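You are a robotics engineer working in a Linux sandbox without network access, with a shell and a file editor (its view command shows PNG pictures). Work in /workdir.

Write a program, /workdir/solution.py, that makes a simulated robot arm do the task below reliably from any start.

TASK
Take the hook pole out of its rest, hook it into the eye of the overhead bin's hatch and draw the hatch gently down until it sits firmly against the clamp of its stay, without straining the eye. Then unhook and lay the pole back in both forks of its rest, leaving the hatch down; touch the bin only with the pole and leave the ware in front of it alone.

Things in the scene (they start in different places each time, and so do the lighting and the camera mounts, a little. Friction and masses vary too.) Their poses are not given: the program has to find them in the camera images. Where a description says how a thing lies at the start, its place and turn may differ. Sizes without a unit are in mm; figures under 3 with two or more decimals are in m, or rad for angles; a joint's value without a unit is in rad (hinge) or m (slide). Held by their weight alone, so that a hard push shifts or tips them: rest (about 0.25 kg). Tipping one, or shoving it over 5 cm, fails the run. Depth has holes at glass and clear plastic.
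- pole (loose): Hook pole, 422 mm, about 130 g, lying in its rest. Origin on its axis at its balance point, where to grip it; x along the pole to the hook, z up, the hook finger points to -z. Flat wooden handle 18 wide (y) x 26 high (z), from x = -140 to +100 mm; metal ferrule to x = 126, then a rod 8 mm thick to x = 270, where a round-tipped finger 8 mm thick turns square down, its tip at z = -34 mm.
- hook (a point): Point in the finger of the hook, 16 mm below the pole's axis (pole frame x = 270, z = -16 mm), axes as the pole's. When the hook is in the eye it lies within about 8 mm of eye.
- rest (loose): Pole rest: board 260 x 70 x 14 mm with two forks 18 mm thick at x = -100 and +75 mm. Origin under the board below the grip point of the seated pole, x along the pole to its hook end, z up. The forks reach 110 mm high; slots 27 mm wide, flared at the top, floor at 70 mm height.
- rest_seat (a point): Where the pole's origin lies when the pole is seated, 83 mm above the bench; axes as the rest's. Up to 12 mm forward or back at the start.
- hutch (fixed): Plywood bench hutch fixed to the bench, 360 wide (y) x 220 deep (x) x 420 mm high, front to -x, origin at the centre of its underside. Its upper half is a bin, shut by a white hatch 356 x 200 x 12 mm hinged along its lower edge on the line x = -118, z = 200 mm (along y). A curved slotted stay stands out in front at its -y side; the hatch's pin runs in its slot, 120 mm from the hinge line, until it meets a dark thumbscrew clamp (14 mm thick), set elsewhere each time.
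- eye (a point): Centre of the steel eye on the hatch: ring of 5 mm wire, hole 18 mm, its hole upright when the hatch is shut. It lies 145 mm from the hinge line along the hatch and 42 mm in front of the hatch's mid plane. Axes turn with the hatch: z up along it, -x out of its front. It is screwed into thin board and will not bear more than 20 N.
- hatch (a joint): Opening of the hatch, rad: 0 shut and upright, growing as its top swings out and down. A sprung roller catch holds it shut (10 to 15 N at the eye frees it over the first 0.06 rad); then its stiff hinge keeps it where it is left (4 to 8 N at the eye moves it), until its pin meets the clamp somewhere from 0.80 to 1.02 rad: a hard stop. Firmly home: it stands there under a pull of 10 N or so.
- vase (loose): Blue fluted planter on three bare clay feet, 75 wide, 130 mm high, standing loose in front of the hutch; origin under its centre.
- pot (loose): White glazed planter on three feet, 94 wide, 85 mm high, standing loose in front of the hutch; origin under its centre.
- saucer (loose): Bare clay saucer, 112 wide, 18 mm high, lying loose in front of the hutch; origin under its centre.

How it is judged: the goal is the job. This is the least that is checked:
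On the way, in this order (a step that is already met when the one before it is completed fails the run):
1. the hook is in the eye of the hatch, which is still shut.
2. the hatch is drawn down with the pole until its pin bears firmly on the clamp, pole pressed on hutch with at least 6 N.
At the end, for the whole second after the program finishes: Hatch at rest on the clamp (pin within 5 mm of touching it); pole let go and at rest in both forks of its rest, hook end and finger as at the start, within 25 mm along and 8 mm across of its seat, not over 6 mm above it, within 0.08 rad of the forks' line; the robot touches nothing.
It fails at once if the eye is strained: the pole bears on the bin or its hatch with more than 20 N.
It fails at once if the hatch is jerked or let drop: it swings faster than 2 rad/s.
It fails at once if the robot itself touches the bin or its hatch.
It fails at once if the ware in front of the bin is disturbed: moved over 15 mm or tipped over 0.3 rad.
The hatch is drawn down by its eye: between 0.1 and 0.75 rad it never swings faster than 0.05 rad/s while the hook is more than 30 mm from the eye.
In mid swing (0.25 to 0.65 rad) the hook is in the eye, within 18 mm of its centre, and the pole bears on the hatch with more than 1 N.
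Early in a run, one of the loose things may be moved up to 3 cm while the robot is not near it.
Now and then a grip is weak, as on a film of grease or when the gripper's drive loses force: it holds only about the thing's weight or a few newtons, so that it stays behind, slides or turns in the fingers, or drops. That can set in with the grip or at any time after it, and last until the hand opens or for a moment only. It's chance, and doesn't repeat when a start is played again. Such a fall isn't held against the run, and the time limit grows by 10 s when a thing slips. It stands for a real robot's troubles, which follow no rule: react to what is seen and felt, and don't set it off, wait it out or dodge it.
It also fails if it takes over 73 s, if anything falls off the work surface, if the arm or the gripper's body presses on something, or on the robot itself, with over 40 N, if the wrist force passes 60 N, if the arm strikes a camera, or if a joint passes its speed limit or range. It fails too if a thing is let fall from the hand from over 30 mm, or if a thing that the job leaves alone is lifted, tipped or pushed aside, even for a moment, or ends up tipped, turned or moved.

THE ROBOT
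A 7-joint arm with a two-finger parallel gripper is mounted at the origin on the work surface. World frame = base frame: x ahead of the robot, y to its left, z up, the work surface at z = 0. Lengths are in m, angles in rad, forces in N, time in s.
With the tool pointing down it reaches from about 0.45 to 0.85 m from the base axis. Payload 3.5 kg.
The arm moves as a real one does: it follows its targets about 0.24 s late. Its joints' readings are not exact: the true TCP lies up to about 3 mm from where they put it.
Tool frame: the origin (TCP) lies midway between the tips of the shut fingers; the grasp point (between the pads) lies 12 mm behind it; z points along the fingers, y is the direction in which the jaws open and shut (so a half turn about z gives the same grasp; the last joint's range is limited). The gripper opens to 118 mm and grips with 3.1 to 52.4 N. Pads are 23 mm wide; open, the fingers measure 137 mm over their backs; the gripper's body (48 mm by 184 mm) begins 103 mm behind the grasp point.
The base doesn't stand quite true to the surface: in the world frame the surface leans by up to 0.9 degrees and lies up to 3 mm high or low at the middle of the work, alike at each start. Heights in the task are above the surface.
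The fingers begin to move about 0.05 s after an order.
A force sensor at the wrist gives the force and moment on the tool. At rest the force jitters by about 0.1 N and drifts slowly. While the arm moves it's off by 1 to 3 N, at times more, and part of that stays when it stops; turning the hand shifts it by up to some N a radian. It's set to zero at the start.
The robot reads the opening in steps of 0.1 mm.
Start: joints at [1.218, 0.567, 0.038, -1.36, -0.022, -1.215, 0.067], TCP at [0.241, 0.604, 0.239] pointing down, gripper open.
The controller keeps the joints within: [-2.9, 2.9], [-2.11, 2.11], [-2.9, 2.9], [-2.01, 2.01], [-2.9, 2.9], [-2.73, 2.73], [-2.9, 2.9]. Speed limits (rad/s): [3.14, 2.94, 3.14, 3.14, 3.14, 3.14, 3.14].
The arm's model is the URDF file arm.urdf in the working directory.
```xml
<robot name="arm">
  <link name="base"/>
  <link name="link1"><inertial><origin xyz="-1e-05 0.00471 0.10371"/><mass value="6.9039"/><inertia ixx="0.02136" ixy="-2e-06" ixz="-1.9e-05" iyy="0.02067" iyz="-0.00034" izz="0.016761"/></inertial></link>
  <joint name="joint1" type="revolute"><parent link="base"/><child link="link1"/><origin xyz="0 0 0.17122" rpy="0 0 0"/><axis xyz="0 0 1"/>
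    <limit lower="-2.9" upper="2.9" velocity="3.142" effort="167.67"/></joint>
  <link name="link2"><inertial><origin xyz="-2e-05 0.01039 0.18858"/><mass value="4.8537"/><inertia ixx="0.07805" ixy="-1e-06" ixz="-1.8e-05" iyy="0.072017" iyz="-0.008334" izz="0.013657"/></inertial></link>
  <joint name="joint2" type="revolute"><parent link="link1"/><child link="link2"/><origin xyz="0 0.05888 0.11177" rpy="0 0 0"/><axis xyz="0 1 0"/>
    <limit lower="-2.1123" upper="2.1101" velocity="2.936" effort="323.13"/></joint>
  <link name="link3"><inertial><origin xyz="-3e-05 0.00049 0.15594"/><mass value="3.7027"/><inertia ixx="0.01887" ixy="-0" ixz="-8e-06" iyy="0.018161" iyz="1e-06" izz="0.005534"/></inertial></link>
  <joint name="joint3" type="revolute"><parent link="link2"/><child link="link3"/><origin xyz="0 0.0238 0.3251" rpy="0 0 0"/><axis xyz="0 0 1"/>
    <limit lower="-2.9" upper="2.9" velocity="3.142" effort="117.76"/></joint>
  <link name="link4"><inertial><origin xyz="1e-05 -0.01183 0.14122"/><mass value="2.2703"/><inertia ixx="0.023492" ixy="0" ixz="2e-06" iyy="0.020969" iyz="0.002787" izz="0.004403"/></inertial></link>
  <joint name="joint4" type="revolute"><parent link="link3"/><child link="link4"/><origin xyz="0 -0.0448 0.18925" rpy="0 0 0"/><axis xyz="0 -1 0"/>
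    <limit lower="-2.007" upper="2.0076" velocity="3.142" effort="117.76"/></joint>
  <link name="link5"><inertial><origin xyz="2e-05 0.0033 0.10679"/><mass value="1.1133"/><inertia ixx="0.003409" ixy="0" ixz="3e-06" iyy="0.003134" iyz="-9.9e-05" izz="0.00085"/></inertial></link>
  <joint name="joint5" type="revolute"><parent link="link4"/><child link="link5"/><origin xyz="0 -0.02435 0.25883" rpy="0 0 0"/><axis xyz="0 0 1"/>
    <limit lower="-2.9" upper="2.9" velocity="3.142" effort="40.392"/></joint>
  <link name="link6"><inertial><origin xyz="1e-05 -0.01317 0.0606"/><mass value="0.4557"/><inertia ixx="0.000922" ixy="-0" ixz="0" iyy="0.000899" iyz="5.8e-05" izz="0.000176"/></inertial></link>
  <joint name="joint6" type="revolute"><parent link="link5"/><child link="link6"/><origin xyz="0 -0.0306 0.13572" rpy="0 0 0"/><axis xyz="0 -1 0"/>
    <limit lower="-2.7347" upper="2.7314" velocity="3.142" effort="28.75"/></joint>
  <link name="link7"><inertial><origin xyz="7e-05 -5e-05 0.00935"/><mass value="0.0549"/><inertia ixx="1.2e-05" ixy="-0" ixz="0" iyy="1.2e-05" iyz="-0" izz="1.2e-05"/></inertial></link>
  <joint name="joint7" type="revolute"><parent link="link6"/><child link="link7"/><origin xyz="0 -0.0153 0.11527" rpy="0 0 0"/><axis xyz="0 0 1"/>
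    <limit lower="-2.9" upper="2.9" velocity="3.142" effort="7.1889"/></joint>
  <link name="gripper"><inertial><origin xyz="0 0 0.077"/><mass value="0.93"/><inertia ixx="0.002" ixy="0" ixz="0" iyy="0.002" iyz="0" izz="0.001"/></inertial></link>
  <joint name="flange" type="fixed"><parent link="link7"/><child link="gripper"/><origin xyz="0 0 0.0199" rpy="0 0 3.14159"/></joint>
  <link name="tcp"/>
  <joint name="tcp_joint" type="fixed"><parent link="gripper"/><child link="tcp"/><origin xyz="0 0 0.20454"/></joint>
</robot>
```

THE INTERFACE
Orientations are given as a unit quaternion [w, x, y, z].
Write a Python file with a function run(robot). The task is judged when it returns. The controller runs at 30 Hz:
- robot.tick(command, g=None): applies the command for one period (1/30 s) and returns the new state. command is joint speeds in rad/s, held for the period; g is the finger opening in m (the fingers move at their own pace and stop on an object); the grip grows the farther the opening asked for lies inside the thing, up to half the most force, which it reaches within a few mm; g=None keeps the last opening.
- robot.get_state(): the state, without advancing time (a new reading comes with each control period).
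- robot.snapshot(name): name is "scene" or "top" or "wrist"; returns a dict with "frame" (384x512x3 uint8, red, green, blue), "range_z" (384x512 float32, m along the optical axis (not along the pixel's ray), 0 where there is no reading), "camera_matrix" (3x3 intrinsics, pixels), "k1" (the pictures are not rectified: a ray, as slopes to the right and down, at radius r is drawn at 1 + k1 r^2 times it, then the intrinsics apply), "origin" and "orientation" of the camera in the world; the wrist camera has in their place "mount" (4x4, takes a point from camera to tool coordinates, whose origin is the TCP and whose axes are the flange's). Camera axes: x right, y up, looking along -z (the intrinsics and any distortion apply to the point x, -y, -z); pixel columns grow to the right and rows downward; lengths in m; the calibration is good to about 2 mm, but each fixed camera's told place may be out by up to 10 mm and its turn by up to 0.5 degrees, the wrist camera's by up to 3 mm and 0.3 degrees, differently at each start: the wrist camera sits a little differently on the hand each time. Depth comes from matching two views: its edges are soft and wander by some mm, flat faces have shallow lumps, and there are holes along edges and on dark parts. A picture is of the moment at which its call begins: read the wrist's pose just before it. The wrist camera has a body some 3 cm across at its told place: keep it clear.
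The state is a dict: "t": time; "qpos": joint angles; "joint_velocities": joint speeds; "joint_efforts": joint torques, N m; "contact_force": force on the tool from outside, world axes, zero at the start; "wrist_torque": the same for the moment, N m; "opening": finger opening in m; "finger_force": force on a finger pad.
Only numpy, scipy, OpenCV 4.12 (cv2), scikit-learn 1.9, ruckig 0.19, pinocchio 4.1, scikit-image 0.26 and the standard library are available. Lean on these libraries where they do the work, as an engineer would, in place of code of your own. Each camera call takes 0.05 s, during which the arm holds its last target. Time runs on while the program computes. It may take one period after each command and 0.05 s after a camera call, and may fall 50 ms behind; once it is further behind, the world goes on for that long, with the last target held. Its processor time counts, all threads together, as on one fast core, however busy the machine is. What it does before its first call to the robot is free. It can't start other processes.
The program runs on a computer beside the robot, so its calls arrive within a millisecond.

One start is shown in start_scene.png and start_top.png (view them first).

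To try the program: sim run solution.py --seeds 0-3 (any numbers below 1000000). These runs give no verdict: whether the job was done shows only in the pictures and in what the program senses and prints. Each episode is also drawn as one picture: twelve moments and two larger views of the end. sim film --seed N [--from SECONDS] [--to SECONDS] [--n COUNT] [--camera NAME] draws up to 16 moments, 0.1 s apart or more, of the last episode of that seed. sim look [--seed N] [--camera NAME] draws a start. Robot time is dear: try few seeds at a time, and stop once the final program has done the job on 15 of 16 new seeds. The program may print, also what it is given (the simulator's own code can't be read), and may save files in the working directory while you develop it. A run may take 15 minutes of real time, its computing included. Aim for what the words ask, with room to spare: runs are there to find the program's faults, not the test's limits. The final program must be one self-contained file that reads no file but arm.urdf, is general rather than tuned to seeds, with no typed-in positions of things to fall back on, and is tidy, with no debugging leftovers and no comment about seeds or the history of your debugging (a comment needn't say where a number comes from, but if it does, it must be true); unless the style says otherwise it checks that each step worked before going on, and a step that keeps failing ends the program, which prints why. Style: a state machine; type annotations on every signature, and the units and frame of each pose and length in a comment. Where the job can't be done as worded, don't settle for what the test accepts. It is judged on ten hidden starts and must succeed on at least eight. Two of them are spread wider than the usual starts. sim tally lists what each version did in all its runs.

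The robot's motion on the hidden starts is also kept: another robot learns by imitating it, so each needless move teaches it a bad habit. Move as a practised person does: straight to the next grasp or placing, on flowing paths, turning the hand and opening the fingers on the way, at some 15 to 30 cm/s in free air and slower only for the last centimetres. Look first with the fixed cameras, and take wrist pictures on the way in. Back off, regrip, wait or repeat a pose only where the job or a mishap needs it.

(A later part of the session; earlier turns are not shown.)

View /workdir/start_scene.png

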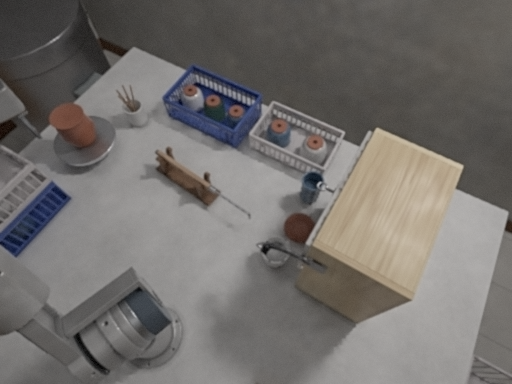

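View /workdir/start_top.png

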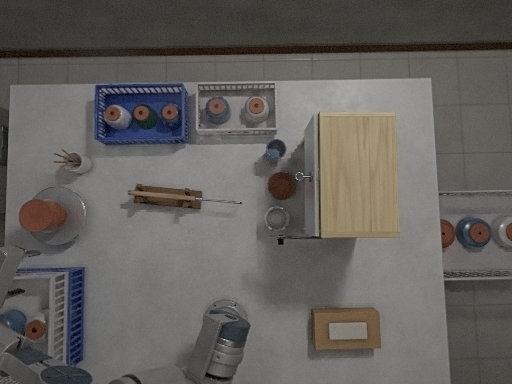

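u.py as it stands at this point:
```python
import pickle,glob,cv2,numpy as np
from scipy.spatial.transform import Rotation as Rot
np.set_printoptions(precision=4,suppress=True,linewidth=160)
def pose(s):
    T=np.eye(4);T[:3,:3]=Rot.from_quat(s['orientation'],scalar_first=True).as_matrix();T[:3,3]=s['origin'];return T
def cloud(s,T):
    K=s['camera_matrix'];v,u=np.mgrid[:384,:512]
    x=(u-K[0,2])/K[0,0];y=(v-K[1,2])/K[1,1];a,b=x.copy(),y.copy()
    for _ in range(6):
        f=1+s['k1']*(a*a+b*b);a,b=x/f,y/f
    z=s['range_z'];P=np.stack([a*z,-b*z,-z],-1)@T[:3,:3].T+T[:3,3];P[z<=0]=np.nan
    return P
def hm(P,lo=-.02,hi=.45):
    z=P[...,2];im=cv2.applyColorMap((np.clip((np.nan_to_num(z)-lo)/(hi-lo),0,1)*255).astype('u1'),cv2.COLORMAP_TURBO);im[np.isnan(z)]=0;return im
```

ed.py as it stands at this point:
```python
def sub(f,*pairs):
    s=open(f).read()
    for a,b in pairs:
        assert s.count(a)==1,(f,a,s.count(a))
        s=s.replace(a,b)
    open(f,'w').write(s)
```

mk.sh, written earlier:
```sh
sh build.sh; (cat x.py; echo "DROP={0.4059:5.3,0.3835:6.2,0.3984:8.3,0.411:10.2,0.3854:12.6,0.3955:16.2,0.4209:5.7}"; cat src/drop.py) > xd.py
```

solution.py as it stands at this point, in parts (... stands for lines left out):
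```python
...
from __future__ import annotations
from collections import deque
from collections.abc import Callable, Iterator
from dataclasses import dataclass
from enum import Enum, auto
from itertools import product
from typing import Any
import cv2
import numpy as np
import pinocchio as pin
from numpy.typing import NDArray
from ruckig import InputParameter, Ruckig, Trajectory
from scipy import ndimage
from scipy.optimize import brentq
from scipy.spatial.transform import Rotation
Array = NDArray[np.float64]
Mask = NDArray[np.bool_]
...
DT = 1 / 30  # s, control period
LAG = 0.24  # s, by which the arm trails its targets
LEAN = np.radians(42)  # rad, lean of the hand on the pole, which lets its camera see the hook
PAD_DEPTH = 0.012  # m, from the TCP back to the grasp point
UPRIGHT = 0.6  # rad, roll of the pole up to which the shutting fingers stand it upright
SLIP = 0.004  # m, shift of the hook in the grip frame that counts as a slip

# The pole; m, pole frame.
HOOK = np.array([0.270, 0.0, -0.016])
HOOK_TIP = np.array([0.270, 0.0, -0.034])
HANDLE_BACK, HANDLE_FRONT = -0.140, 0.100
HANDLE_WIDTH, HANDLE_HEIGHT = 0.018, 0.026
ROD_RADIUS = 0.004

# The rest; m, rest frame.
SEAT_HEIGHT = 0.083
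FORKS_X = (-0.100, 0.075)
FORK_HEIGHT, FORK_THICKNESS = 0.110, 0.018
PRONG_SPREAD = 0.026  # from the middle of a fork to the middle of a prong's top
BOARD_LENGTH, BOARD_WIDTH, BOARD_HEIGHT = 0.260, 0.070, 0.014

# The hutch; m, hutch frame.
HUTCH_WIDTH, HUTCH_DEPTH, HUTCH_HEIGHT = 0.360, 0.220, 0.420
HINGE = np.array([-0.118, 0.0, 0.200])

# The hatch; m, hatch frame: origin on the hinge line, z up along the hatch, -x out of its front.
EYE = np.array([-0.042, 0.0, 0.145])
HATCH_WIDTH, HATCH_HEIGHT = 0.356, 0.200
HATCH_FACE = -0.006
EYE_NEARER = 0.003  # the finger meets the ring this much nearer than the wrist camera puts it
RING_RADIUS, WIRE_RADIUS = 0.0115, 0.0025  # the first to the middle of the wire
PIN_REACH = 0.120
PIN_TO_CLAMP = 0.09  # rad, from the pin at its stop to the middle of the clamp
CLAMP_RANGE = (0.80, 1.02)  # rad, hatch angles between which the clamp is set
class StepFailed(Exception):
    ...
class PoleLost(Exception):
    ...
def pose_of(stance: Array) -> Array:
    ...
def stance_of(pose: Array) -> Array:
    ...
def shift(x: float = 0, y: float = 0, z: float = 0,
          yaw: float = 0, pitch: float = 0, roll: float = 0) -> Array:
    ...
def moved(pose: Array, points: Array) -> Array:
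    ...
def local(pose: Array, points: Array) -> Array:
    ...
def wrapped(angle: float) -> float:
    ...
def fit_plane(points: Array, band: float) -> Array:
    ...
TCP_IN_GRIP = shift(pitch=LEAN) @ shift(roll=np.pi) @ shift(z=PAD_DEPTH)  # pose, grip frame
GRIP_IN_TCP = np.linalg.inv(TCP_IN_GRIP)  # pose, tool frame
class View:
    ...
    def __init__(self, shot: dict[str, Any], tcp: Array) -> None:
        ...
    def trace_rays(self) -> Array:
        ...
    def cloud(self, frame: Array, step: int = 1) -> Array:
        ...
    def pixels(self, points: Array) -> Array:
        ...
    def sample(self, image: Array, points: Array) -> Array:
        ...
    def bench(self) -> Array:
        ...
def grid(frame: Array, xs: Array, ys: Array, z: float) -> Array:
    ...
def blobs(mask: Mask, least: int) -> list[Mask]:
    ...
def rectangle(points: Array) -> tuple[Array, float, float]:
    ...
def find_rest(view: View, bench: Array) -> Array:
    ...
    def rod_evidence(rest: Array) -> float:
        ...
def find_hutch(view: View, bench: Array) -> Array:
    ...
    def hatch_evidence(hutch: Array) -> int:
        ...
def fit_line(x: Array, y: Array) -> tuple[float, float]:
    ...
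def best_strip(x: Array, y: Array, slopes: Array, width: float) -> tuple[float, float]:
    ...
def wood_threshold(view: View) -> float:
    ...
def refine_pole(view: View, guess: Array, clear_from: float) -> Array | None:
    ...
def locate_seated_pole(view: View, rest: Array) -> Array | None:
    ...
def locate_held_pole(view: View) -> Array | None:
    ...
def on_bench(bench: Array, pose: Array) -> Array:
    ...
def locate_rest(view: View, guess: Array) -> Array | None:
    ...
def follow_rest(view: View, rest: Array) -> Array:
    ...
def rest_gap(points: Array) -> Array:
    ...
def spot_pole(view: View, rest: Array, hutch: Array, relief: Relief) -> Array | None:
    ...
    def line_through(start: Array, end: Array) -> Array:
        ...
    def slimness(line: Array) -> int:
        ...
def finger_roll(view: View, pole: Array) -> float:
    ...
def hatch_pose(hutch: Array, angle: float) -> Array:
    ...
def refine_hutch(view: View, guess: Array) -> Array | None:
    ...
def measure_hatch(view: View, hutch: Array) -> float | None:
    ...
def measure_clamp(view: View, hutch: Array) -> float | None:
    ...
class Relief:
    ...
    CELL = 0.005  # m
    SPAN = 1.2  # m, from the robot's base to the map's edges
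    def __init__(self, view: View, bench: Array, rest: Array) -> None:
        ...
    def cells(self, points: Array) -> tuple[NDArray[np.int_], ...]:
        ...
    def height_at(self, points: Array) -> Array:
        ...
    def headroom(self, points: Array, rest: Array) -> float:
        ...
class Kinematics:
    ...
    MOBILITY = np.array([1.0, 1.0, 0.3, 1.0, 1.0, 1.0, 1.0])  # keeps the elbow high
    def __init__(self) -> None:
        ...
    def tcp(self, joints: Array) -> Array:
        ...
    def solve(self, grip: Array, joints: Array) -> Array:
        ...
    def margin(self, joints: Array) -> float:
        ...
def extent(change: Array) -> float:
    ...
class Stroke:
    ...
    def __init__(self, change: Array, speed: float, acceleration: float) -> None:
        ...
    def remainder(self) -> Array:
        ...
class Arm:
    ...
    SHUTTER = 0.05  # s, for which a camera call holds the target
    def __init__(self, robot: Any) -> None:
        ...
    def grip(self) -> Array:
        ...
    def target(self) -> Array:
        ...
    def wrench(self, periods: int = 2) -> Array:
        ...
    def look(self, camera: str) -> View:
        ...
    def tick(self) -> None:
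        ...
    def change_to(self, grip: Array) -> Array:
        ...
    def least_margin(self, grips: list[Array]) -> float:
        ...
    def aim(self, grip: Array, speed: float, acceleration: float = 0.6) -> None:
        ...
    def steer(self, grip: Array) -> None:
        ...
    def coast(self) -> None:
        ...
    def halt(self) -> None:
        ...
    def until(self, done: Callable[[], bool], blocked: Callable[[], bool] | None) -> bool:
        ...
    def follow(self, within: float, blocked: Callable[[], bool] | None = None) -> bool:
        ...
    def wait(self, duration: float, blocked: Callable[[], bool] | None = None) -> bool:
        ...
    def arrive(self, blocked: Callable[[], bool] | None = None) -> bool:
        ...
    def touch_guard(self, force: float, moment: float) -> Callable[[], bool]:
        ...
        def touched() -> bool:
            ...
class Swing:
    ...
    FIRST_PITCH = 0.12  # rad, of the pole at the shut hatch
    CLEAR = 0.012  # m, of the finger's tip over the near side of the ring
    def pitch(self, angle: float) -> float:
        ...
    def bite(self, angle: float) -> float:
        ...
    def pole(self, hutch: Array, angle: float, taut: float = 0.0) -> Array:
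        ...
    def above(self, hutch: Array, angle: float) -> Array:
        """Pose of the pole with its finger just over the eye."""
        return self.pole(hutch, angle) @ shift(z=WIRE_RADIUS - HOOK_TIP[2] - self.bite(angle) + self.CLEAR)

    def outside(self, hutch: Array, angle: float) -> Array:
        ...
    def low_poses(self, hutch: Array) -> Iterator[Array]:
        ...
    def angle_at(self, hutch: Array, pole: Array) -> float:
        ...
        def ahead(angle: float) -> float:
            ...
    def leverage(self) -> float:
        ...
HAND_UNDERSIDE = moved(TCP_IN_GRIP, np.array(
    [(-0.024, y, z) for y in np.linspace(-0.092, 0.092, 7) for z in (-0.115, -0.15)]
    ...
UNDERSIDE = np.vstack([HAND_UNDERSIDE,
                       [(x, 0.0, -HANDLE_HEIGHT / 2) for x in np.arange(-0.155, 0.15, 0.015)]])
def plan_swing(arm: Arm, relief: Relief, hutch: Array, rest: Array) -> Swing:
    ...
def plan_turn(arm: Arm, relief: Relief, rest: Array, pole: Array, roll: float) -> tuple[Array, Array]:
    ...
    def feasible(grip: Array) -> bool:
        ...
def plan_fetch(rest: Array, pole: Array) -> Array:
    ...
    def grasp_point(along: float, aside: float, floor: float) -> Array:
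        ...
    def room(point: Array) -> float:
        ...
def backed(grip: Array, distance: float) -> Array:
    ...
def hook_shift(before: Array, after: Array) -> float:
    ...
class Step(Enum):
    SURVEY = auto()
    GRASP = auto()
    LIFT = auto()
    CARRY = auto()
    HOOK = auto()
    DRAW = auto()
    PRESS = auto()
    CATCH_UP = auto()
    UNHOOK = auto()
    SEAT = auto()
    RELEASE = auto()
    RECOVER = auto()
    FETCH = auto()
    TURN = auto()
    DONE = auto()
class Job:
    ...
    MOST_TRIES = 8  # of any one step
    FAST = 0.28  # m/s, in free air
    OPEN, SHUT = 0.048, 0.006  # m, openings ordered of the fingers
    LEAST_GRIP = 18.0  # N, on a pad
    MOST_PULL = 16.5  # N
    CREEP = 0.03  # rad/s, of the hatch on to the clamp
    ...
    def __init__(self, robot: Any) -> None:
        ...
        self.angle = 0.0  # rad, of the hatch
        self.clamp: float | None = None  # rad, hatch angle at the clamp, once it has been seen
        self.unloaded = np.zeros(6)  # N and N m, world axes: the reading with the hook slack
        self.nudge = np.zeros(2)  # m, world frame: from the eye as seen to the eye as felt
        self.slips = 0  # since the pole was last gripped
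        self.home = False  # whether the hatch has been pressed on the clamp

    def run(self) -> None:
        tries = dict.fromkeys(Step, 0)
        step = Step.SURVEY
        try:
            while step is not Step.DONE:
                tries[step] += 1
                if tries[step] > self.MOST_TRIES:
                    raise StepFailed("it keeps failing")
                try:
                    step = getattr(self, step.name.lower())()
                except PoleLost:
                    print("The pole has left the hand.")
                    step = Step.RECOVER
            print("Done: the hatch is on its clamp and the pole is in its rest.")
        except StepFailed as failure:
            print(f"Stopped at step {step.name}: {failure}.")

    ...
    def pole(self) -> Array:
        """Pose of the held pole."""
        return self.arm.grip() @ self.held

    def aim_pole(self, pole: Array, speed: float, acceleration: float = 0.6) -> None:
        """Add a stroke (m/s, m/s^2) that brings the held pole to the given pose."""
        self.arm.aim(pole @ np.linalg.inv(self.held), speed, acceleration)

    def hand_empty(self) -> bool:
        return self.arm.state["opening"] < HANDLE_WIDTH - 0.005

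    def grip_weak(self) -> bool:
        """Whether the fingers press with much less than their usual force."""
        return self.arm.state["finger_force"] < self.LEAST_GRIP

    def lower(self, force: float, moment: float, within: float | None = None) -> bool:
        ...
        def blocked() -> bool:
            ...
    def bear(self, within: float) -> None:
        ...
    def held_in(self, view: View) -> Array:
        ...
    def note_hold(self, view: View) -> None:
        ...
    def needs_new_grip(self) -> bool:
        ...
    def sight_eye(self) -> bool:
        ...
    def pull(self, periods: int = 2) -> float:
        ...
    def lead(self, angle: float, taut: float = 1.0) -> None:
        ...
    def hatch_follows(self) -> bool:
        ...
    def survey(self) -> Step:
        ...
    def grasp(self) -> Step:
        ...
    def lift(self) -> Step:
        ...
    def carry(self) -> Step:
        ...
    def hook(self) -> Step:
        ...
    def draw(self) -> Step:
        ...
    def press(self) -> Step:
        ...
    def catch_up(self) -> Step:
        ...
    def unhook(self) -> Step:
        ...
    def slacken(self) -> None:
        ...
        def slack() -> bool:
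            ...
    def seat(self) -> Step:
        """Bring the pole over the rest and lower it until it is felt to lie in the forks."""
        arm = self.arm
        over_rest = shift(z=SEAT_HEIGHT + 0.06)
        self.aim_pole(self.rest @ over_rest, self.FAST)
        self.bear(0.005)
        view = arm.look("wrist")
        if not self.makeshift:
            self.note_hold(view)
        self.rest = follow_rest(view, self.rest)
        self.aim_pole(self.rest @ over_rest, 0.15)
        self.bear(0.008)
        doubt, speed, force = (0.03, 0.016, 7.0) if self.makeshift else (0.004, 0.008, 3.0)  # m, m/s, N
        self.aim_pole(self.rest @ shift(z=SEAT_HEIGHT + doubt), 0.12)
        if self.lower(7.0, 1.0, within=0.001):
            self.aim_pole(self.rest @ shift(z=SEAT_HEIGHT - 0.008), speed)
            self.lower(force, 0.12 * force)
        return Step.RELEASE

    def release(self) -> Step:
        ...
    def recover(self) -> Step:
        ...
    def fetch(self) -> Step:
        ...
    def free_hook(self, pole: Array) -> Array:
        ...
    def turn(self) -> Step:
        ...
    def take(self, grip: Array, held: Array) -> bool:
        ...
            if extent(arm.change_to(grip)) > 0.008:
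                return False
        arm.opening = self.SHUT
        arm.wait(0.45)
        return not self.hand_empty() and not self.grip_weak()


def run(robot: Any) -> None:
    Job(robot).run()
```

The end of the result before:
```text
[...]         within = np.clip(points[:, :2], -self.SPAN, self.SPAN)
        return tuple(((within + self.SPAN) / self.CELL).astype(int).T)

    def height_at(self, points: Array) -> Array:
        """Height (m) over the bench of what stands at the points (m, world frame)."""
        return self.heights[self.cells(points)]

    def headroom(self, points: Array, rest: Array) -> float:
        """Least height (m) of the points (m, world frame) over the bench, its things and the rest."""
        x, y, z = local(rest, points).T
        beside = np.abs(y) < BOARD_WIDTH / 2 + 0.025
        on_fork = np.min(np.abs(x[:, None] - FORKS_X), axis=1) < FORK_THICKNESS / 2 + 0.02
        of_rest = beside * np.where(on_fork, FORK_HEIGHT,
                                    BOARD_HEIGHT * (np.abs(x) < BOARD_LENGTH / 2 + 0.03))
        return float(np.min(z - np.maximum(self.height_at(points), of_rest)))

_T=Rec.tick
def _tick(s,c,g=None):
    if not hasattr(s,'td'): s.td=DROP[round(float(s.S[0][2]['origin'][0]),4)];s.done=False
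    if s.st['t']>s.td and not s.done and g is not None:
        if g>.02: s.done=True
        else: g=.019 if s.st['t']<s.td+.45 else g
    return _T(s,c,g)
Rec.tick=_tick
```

```bash
cd /workdir && cat t9.py t16.py; python t9.py d/r_49821418.pkl 19.6 26.6 3
```

```bash
cd /workdir && sim film --seed 4 --from 19.5 --to 26 --n 12
```

```text
from u import *
from lib import *
import sys
K=Kinematics()
L,S=pickle.load(open(sys.argv[1],'rb'));a,b,st=map(float,sys.argv[2:5])
c=S[0][1]['qpos']+np.cumsum([l[0] for l in L],0)/30
for i in range(0,len(L),int(st)):
    s=L[i][2]
    if a<s['t']<b:print(round(s['t'],2),stance_of(K.tcp(c[i])@GRIP_IN_TCP)[:3],stance_of(K.tcp(s['qpos'])@GRIP_IN_TCP)[:3],s['contact_force'].round(1),s['wrist_torque'].round(2),round(s['opening'],4),round(s['finger_force'],1))
from u import *
from lib import *
import sys
K=Kinematics()
L,S=pickle.load(open(sys.argv[1],'rb'));a,b,st=map(float,sys.argv[2:5])
c=S[0][1]['qpos']+np.cumsum([l[0] for l in L],0)/30
G=None
for i in range(0,len(L),int(st)):
    s=L[i][2]
    if a<s['t']<b:
        g=K.tcp(s['qpos'])@GRIP_IN_TCP
        if G is None:G=g;q0=s['qpos']
        h=lambda q:((local(G,moved(K.tcp(q)@GRIP_IN_TCP,HOOK))-HOOK)*1e3).round(1)
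        print(round(s['t'],2),h(c[i]),h(s['qpos']),(s['contact_force']@G[:3,:3]).round(1),(s['wrist_torque']@G[:3,:3]).round(2),((c[i]-s['qpos'])*1e3).round())
for n,s,x in S[:-1]:
    if n=='wrist' and a-1<s['t']<b+2:print(round(s['t'],2),stance_of(locate_held_pole(View(x,K.tcp(s['qpos'])))))
19.68 [0.497  0.0036 0.0943] [0.4972 0.0016 0.0917] [0.5 1.  0.4] [ 0.54 -0.03 -0.01] 0.0179 21.8
19.78 [0.4972 0.006  0.0975] [0.4972 0.0016 0.0917] [0.4 1.3 0.3] [ 0.53 -0.02 -0.02] 0.0179 21.8
19.88 [0.4975 0.0085 0.1006] [0.4965 0.0012 0.092 ] [ 1.4  1.6 -1.6] [ 0.89 -0.14  0.07] 0.0179 21.8
19.98 [0.4977 0.0109 0.1038] [0.4947 0.0007 0.0946] [ 0.4  1.4 -3.1] [ 1.08 -0.09 -0.05] 0.0179 26.2
20.08 [0.4979 0.0133 0.107 ] [0.4965 0.0037 0.0989] [ 0.2  0.3 -3.2] [ 1.21 -0.16 -0.24] 0.0179 26.2
20.18 [0.4982 0.0157 0.1102] [0.4974 0.0074 0.103 ] [ 0.1  0.5 -2.7] [ 1.24 -0.14 -0.25] 0.0179 26.2
20.28 [0.4984 0.0181 0.1133] [0.4981 0.0107 0.1068] [ 0.2  0.4 -2.8] [ 1.3  -0.15 -0.18] 0.0179 26.2
20.38 [0.4987 0.0206 0.1165] [0.4987 0.0136 0.1102] [ 0.7  1.1 -3.8] [ 1.4  -0.15 -0.12] 0.0179 26.2
20.48 [0.4989 0.023  0.1197] [0.4991 0.0162 0.1136] [ 0.6  0.9 -3.3] [ 1.49 -0.17 -0.06] 0.0179 26.2
20.58 [0.4992 0.0254 0.1229] [0.4994 0.0188 0.1169] [ 0.6  0.9 -3.9] [ 1.6  -0.18 -0.04] 0.0179 26.2
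20.68 [0.4994 0.0277 0.1258] [0.4994 0.0215 0.1201] [ 0.2  0.8 -1.9] [ 0.86 -0.09 -0.02] 0.0179 26.2
20.78 [0.4995 0.0285 0.127 ] [0.4995 0.0239 0.1231] [ 0.4  0.4 -1.5] [ 0.64 -0.08 -0.  ] 0.0179 26.2
20.88 [0.4995 0.0286 0.127 ] [0.4998 0.0262 0.1255] [ 0.5  0.8 -1.3] [ 0.64 -0.08  0.01] 0.0179 26.2
20.98 [0.4995 0.0286 0.127 ] [0.4999 0.0276 0.1267] [ 0.5  0.7 -1.2] [ 0.66 -0.07 -0.  ] 0.0179 26.2
21.08 [0.4995 0.0286 0.127 ] [0.4998 0.0281 0.1271] [ 0.1  0.8 -1.5] [ 0.65 -0.05  0.  ] 0.0179 26.2
21.18 [0.4995 0.0289 0.1267] [0.4998 0.0284 0.1273] [ 0.2  0.7 -1.2] [ 0.65 -0.06 -0.  ] 0.0179 26.2
21.28 [0.4996 0.0296 0.1262] [0.4999 0.0286 0.1273] [ 0.1  0.9 -1.5] [ 0.64 -0.07 -0.  ] 0.0179 26.2
21.38 [0.4997 0.0303 0.1256] [0.5    0.0291 0.1273] [ 0.4  0.7 -1.3] [ 0.65 -0.06 -0.  ] 0.0179 26.2
21.48 [0.4998 0.0311 0.1251] [0.5001 0.0298 0.1272] [ 0.3  1.1 -1.2] [ 0.65 -0.07 -0.01] 0.0179 26.2
21.58 [0.4998 0.0318 0.1245] [0.5003 0.0306 0.1272] [-0.2  1.  -1.2] [ 0.64 -0.07 -0.  ] 0.0179 26.2
21.68 [0.4999 0.0325 0.124 ] [0.5005 0.0314 0.1271] [ 0.4  1.1 -0.9] [ 0.65 -0.07  0.  ] 0.0179 26.2
21.78 [0.5    0.0332 0.1234] [0.5007 0.0322 0.1268] [ 0.5  0.8 -1.1] [ 0.64 -0.07  0.01] 0.0179 26.2
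21.88 [0.5    0.0339 0.1229] [0.5006 0.0328 0.1257] [ 0.3  0.4 -1.1] [ 0.65 -0.08 -0.  ] 0.0179 26.2
21.98 [0.5001 0.0346 0.1224] [0.5003 0.0329 0.1248] [ 0.4 -1.3  0.1] [ 0.17 -0.03  0.07] 0.0179 26.2
22.08 [0.5002 0.0353 0.1218] [0.5001 0.0328 0.1243] [ 0.5 -3.6  1.3] [-0.41  0.01  0.16] 0.0179 26.2
22.18 [0.5    0.0323 0.1246] [0.4999 0.0328 0.1239] [ 0.8 -5.1  1.6] [-0.76  0.04  0.24] 0.0179 26.2
22.28 [0.4998 0.0302 0.1263] [0.4999 0.0327 0.124 ] [ 0.9 -4.6  1.3] [-0.61  0.01  0.27] 0.0179 26.2
22.38 [0.4996 0.0283 0.1278] [0.4998 0.0327 0.124 ] [ 1.3 -4.7  1.5] [-0.55 -0.01  0.29] 0.0179 26.2
22.48 [0.4996 0.0281 0.1279] [0.4998 0.0327 0.124 ] [ 0.8 -4.4  1.3] [-0.53  0.    0.2 ] 0.0179 26.2
22.58 [0.4996 0.0281 0.1279] [0.5    0.0329 0.1244] [ 0.4 -3.8  0.4] [-0.21 -0.01  0.02] 0.0179 26.2
22.68 [0.4996 0.0281 0.1279] [0.5003 0.0333 0.1254] [ 0.3 -0.9 -1.1] [ 0.39 -0.03 -0.16] 0.0179 26.2
22.78 [0.4996 0.0282 0.1281] [0.5007 0.0335 0.1266] [ 0.3  0.7 -1.3] [ 0.66 -0.07 -0.  ] 0.0179 26.2
22.88 [0.4997 0.0297 0.1298] [0.5012 0.0325 0.1275] [ 0.9  0.2 -1. ] [ 0.64 -0.09  0.01] 0.0179 26.2
22.98 [0.5    0.0323 0.1328] [0.5007 0.0317 0.128 ] [ 0.7  0.  -1.9] [ 0.64 -0.07 -0.01] 0.0179 26.2
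23.08 [0.5002 0.0349 0.1358] [0.5004 0.0316 0.1292] [ 0.3  0.7 -1.5] [ 0.65 -0.1   0.02] 0.0179 26.2
23.18 [0.5004 0.0371 0.1383] [0.4984 0.0306 0.1316] [ 0.5  0.9 -1.7] [ 0.63 -0.07 -0.01] 0.0179 26.2
23.28 [0.5004 0.0376 0.1389] [0.4982 0.0308 0.1346] [ 0.6  0.5 -1.1] [ 0.67 -0.08 -0.01] 0.0179 26.2
23.38 [0.5004 0.0376 0.1389] [0.5    0.0331 0.1373] [ 0.5  0.2 -1.7] [ 0.63 -0.09  0.01] 0.0179 26.2
23.48 [0.5004 0.0376 0.1389] [0.5007 0.0349 0.1387] [ 0.6  0.6 -1.2] [ 0.64 -0.08  0.  ] 0.0179 26.2
23.58 [0.5004 0.0377 0.1389] [0.5008 0.0362 0.1391] [ 0.6  0.4 -1.5] [ 0.66 -0.09  0.01] 0.0179 26.2
23.68 [0.5005 0.0382 0.1385] [0.5007 0.0371 0.1392] [ 0.6  0.5 -1.3] [ 0.64 -0.07  0.02] 0.0179 26.2
23.78 [0.5006 0.0389 0.1379] [0.5008 0.0377 0.1392] [ 0.5  0.5 -1.8] [ 0.64 -0.06 -0.  ] 0.0179 26.2
23.88 [0.5006 0.0397 0.1374] [0.5009 0.0383 0.1392] [ 0.5  0.6 -1.3] [ 0.64 -0.07  0.  ] 0.0179 26.2
23.98 [0.5007 0.0404 0.1368] [0.5011 0.039  0.1392] [ 0.2  0.5 -1.6] [ 0.65 -0.07  0.01] 0.0179 26.2
24.08 [0.5008 0.0411 0.1363] [0.5013 0.0397 0.1392] [ 0.5  0.5 -1.3] [ 0.65 -0.06  0.01] 0.0179 26.2
24.18 [0.5008 0.0418 0.1357] [0.5015 0.0404 0.1392] [ 0.6  0.6 -1.5] [ 0.64 -0.08 -0.  ] 0.0179 26.2
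24.28 [0.5009 0.0425 0.1352] [0.5016 0.0409 0.1387] [ 0.4  0.5 -1.4] [ 0.64 -0.07 -0.01] 0.0179 26.2
24.38 [0.501  0.0432 0.1346] [0.5015 0.0413 0.1376] [ 0.3  0.9 -1.4] [ 0.64 -0.07  0.  ] 0.0179 26.2
24.48 [0.5011 0.0439 0.1341] [0.5015 0.0418 0.1366] [ 0.7  0.6 -1.8] [ 0.65 -0.07 -0.  ] 0.0179 26.2
24.58 [0.5011 0.0446 0.1335] [0.5015 0.0423 0.136 ] [ 0.2  0.8 -1.5] [ 0.64 -0.07  0.01] 0.0179 26.2
24.68 [0.5012 0.0453 0.133 ] [0.5016 0.0428 0.1354] [ 0.8  0.9 -1.5] [ 0.66 -0.08  0.01] 0.0179 26.2
24.78 [0.5013 0.0461 0.1324] [0.5017 0.0434 0.1349] [ 0.6  0.4 -1.5] [ 0.66 -0.09 -0.  ] 0.0179 26.2
24.88 [0.5014 0.0468 0.1319] [0.5017 0.0446 0.134 ] [ 0.5  0.3 -1.7] [ 0.65 -0.08 -0.  ] 0.0179 26.2
24.98 [0.5014 0.0475 0.1313] [0.5017 0.0458 0.1332] [ 0.5  0.3 -1.5] [ 0.64 -0.09 -0.  ] 0.0179 26.2
25.08 [0.5015 0.0482 0.1308] [0.5018 0.0466 0.1326] [ 0.4  0.6 -1.6] [ 0.65 -0.08 -0.  ] 0.0179 26.2
25.18 [0.5016 0.0489 0.1302] [0.5019 0.0474 0.132 ] [ 0.7  0.7 -1.6] [ 0.65 -0.09 -0.  ] 0.0179 26.2
25.28 [0.5016 0.0496 0.1297] [0.502  0.0482 0.1314] [ 0.6  0.9 -1.6] [ 0.64 -0.09  0.  ] 0.0179 26.2
25.38 [0.5017 0.0502 0.1292] [0.5021 0.0489 0.1308] [ 0.5  0.4 -1.3] [ 0.64 -0.08 -0.  ] 0.0179 26.2
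25.48 [0.5017 0.0503 0.1292] [0.5019 0.0495 0.1304] [ 0.6  0.4 -1.6] [ 0.63 -0.08  0.  ] 0.0179 26.2
25.58 [0.5017 0.0503 0.1292] [0.5019 0.05   0.13  ] [ 0.6  0.7 -1.4] [ 0.66 -0.09 -0.01] 0.0179 26.2
25.68 [0.5017 0.0503 0.1292] [0.502  0.0502 0.1298] [ 0.6  0.5 -1.4] [ 0.65 -0.09 -0.  ] 0.0179 26.2
25.78 [0.5017 0.0507 0.1296] [0.502  0.0503 0.1298] [ 0.6  0.7 -1.4] [ 0.64 -0.08  0.01] 0.0179 26.2
25.88 [0.502  0.0533 0.1329] [0.502  0.0505 0.1297] [ 0.8  0.3 -1.5] [ 0.64 -0.08  0.01] 0.0179 26.2
25.98 [0.5027 0.0596 0.1406] [0.5019 0.0515 0.1293] [ 0.9  0.7 -1.5] [ 0.65 -0.12  0.05] 0.0179 26.2
26.08 [0.5037 0.0697 0.1528] [0.5012 0.0551 0.1313] [ 0.6  0.2 -2.1] [ 0.64 -0.08 -0.01] 0.0179 26.2
26.18 [0.5049 0.0819 0.1677] [0.5019 0.0627 0.139 ] [ 0.7  0.4 -2.1] [ 0.63 -0.09  0.  ] 0.0179 26.2
26.28 [0.5062 0.0946 0.1832] [0.5033 0.0716 0.1511] [ 0.4  0.7 -2.4] [ 0.58 -0.09  0.02] 0.0179 26.2
26.38 [0.5075 0.1073 0.1986] [0.5046 0.0822 0.1648] [-0.6  0.6 -2. ] [ 0.52 -0.06  0.01] 0.0179 26.2
26.48 [0.5088 0.1198 0.2139] [0.5059 0.094  0.1794] [-0.6  0.7 -1.4] [ 0.46 -0.06 -0.  ] 0.0179 26.2
26.58 [0.5097 0.1314 0.2271] [0.5071 0.1062 0.1944] [ 1.1  0.6 -1.4] [ 0.42 -0.05 -0.01] 0.0179 26.2
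```

```text
picture: /workdir/pics/part_1_4.png
```

```bash
cd /workdir && python - <<'E'
from u import *
L,S=pickle.load(open('d/r_49821418.pkl','rb'))
for l in L:
    s=l[2];f=np.linalg.norm(s['contact_force'])
    if f>12.5: print(round(s['t'],2),s['contact_force'].round(1))
L,S=pickle.load(open('d/r_50234687.pkl','rb'))
print()
for l in L:
    s=l[2];f=np.linalg.norm(s['contact_force'])
    if f>13.5: print(round(s['t'],2),s['contact_force'].round(1))
E
```

View /workdir/pics/part_1_4.png

```text
30.4 [-5.4  2.4 36.5]

27.75 [-2.2 -0.4 13.8]
27.78 [-5.5 -0.4 28.1]
```

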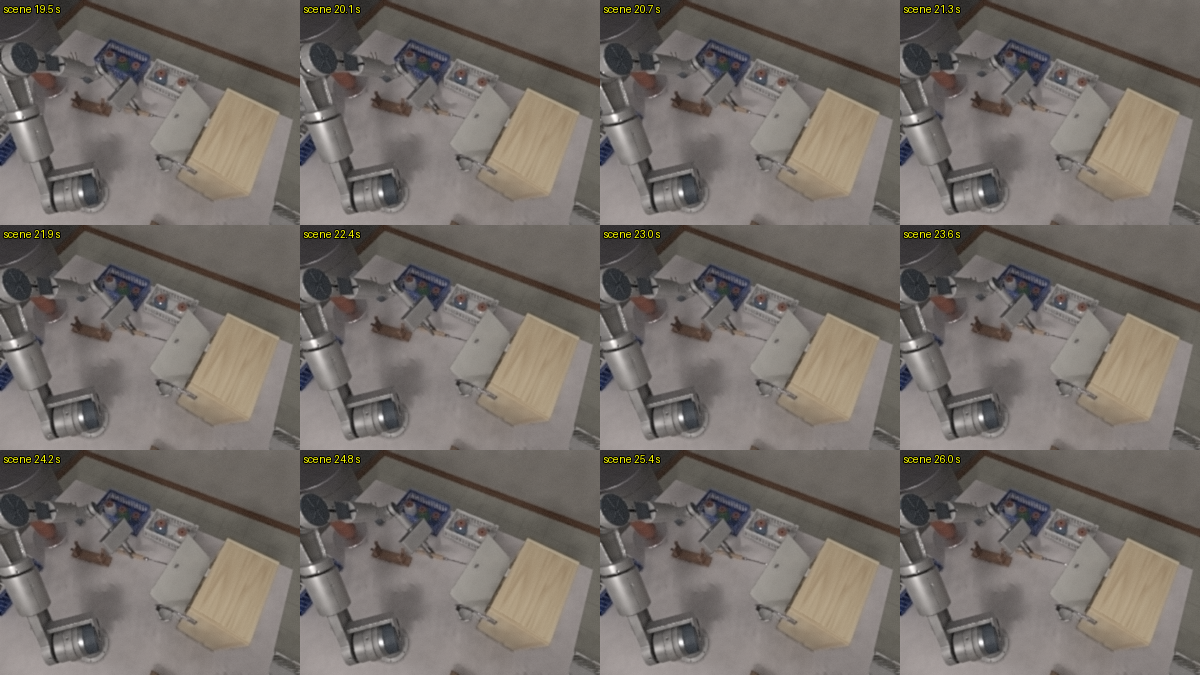

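```bash
cd /workdir && python - <<'E'
from ed import sub
sub('src/e_job.py',('(0.03, 0.016, 7.0) if','(0.03, 0.012, 7.0) if'))
sub('src/a_head.py',('HATCH_WIDTH, HATCH_HEIGHT = 0.356, 0.200','HATCH_WIDTH = 0.356'),('HANDLE_BACK, HANDLE_FRONT = -0.140, 0.100','HANDLE_FRONT = 0.100'))
E
grep -n "HANDLE_BACK\|HATCH_HEIGHT" src/*.py; sh mk.sh
python - <<'E'
import ast,re
src=open('solution.py').read();t=ast.parse(src)
for n in ast.walk(t):
    if isinstance(n,ast.FunctionDef):
        if n.returns is None or any(a.annotation is None and a.arg!='self' for a in n.args.args): print('ann',n.name)
        if not ast.get_docstring(n): print('nodoc',n.name)
        st={x.id for x in ast.walk(n) if isinstance(x,ast.Name) and isinstance(x.ctx,ast.Store)}|{a.arg for a in n.args.args}
        ld={x.id for x in ast.walk(n) if isinstance(x,ast.Name) and isinstance(x.ctx,ast.Load)}
        if st-ld-{'_','self'}: print('unused',n.name,st-ld-{'_','self'})
from collections import Counter
c=Counter(re.findall(r'[A-Za-z_]\w*',src))
names={n.name for n in ast.walk(t) if isinstance(n,(ast.FunctionDef,ast.ClassDef))}|{x.id for x in ast.walk(t) if isinstance(x,ast.Name)}|{a.asname or a.name for n in ast.walk(t) if isinstance(n,(ast.Import,ast.ImportFrom)) for a in n.names}
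print([n for n in names if c[n]==1])
print(max(map(len,src.splitlines())), [i+1 for i,l in enumerate(src.splitlines()) if len(l)>105])
E
grep -n -i "seed\|dbg\|print(" solution.py
```

```text
nodoc run
nodoc __init__
nodoc __init__
nodoc __init__
nodoc __init__
nodoc run
nodoc hand_empty
nodoc touched
nodoc ahead
nodoc blocked
nodoc slack
['survey', 'annotations', 'recover', 'unhook', 'release', 'catch_up', 'fetch', 'carry', 'sorted', 'getattr']
107 [771]
936:                    print("The pole has left the hand.")
938:            print("Done: the hatch is on its clamp and the pole is in its rest.")
940:            print(f"Stopped at step {step.name}: {failure}.")
990:            print("The pole has slipped in the fingers.")
1076:        print("The grip is not sound.")
1084:            print("The grip has gone weak.")
1089:            print("The pole has not come up with the hand.")
1101:            print("The grip has gone weak.")
1128:        print("The finger has met the ring.")
1155:                print("The hatch is too stiff to draw without straining the eye.")
1210:            print("The finger binds in the eye.")
1223:            print("The hatch has come off its clamp.")
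1340:            print("The finger is still in the eye.")
```

```bash
cd /workdir && python - <<'E'
from ed import sub
sub('src/e_job.py',('''def run(robot: Any) -> None:
''','''def run(robot: Any) -> None:
    """Do the job."""
'''),('''    def run(self) -> None:
''','''    def run(self) -> None:
        """Go from step to step until the job is done, or print why it cannot be."""
'''),('''    def hand_empty(self) -> bool:
''','''    def hand_empty(self) -> bool:
        """Whether the fingers have shut farther than the handle would let them."""
'''),('''        return self.pole(hutch, angle) @ shift(z=WIRE_RADIUS - HOOK_TIP[2] - self.bite(angle) + self.CLEAR)
''','''        lift = WIRE_RADIUS - HOOK_TIP[2] - self.bite(angle) + self.CLEAR
        return self.pole(hutch, angle) @ shift(z=lift)
'''))
E
sh mk.sh; sim run solution.py --seeds 100-103
```

```text
seed 100: ran (22.83 s)
  peaks (forces smoothed over 0.04 s; joint_speed as a share of its limit): {'wrist_N': 10.61, 'joint_speed': 0.56}
  printed:
    The pole has slipped in the fingers.
    Done: the hatch is on its clamp and the pole is in its rest.
seed 101: ran (21.53 s)
  peaks (forces smoothed over 0.04 s; joint_speed as a share of its limit): {'wrist_N': 12.16, 'joint_speed': 0.56}
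  printed:
    Done: the hatch is on its clamp and the pole is in its rest.
seed 102: ran (22.46 s, 0.06 s of it while the program computed)
  peaks (forces smoothed over 0.04 s; joint_speed as a share of its limit): {'wrist_N': 13.52, 'joint_speed': 0.59}
  printed:
    Done: the hatch is on its clamp and the pole is in its rest.
seed 103: ran (21.23 s)
  peaks (forces smoothed over 0.04 s; joint_speed as a share of its limit): {'wrist_N': 12.6, 'joint_speed': 0.58}
  printed:
    Done: the hatch is on its clamp and the pole is in its rest.
seed 100 drawn, picture: /workdir/pics/film_61_100.png
seed 101 drawn, picture: /workdir/pics/film_61_101.png
seed 102 drawn, picture: /workdir/pics/film_61_102.png
seed 103 drawn, picture: /workdir/pics/film_61_103.png
4 run
```

View /workdir/pics/film_61_100.png

View /workdir/pics/film_61_102.png

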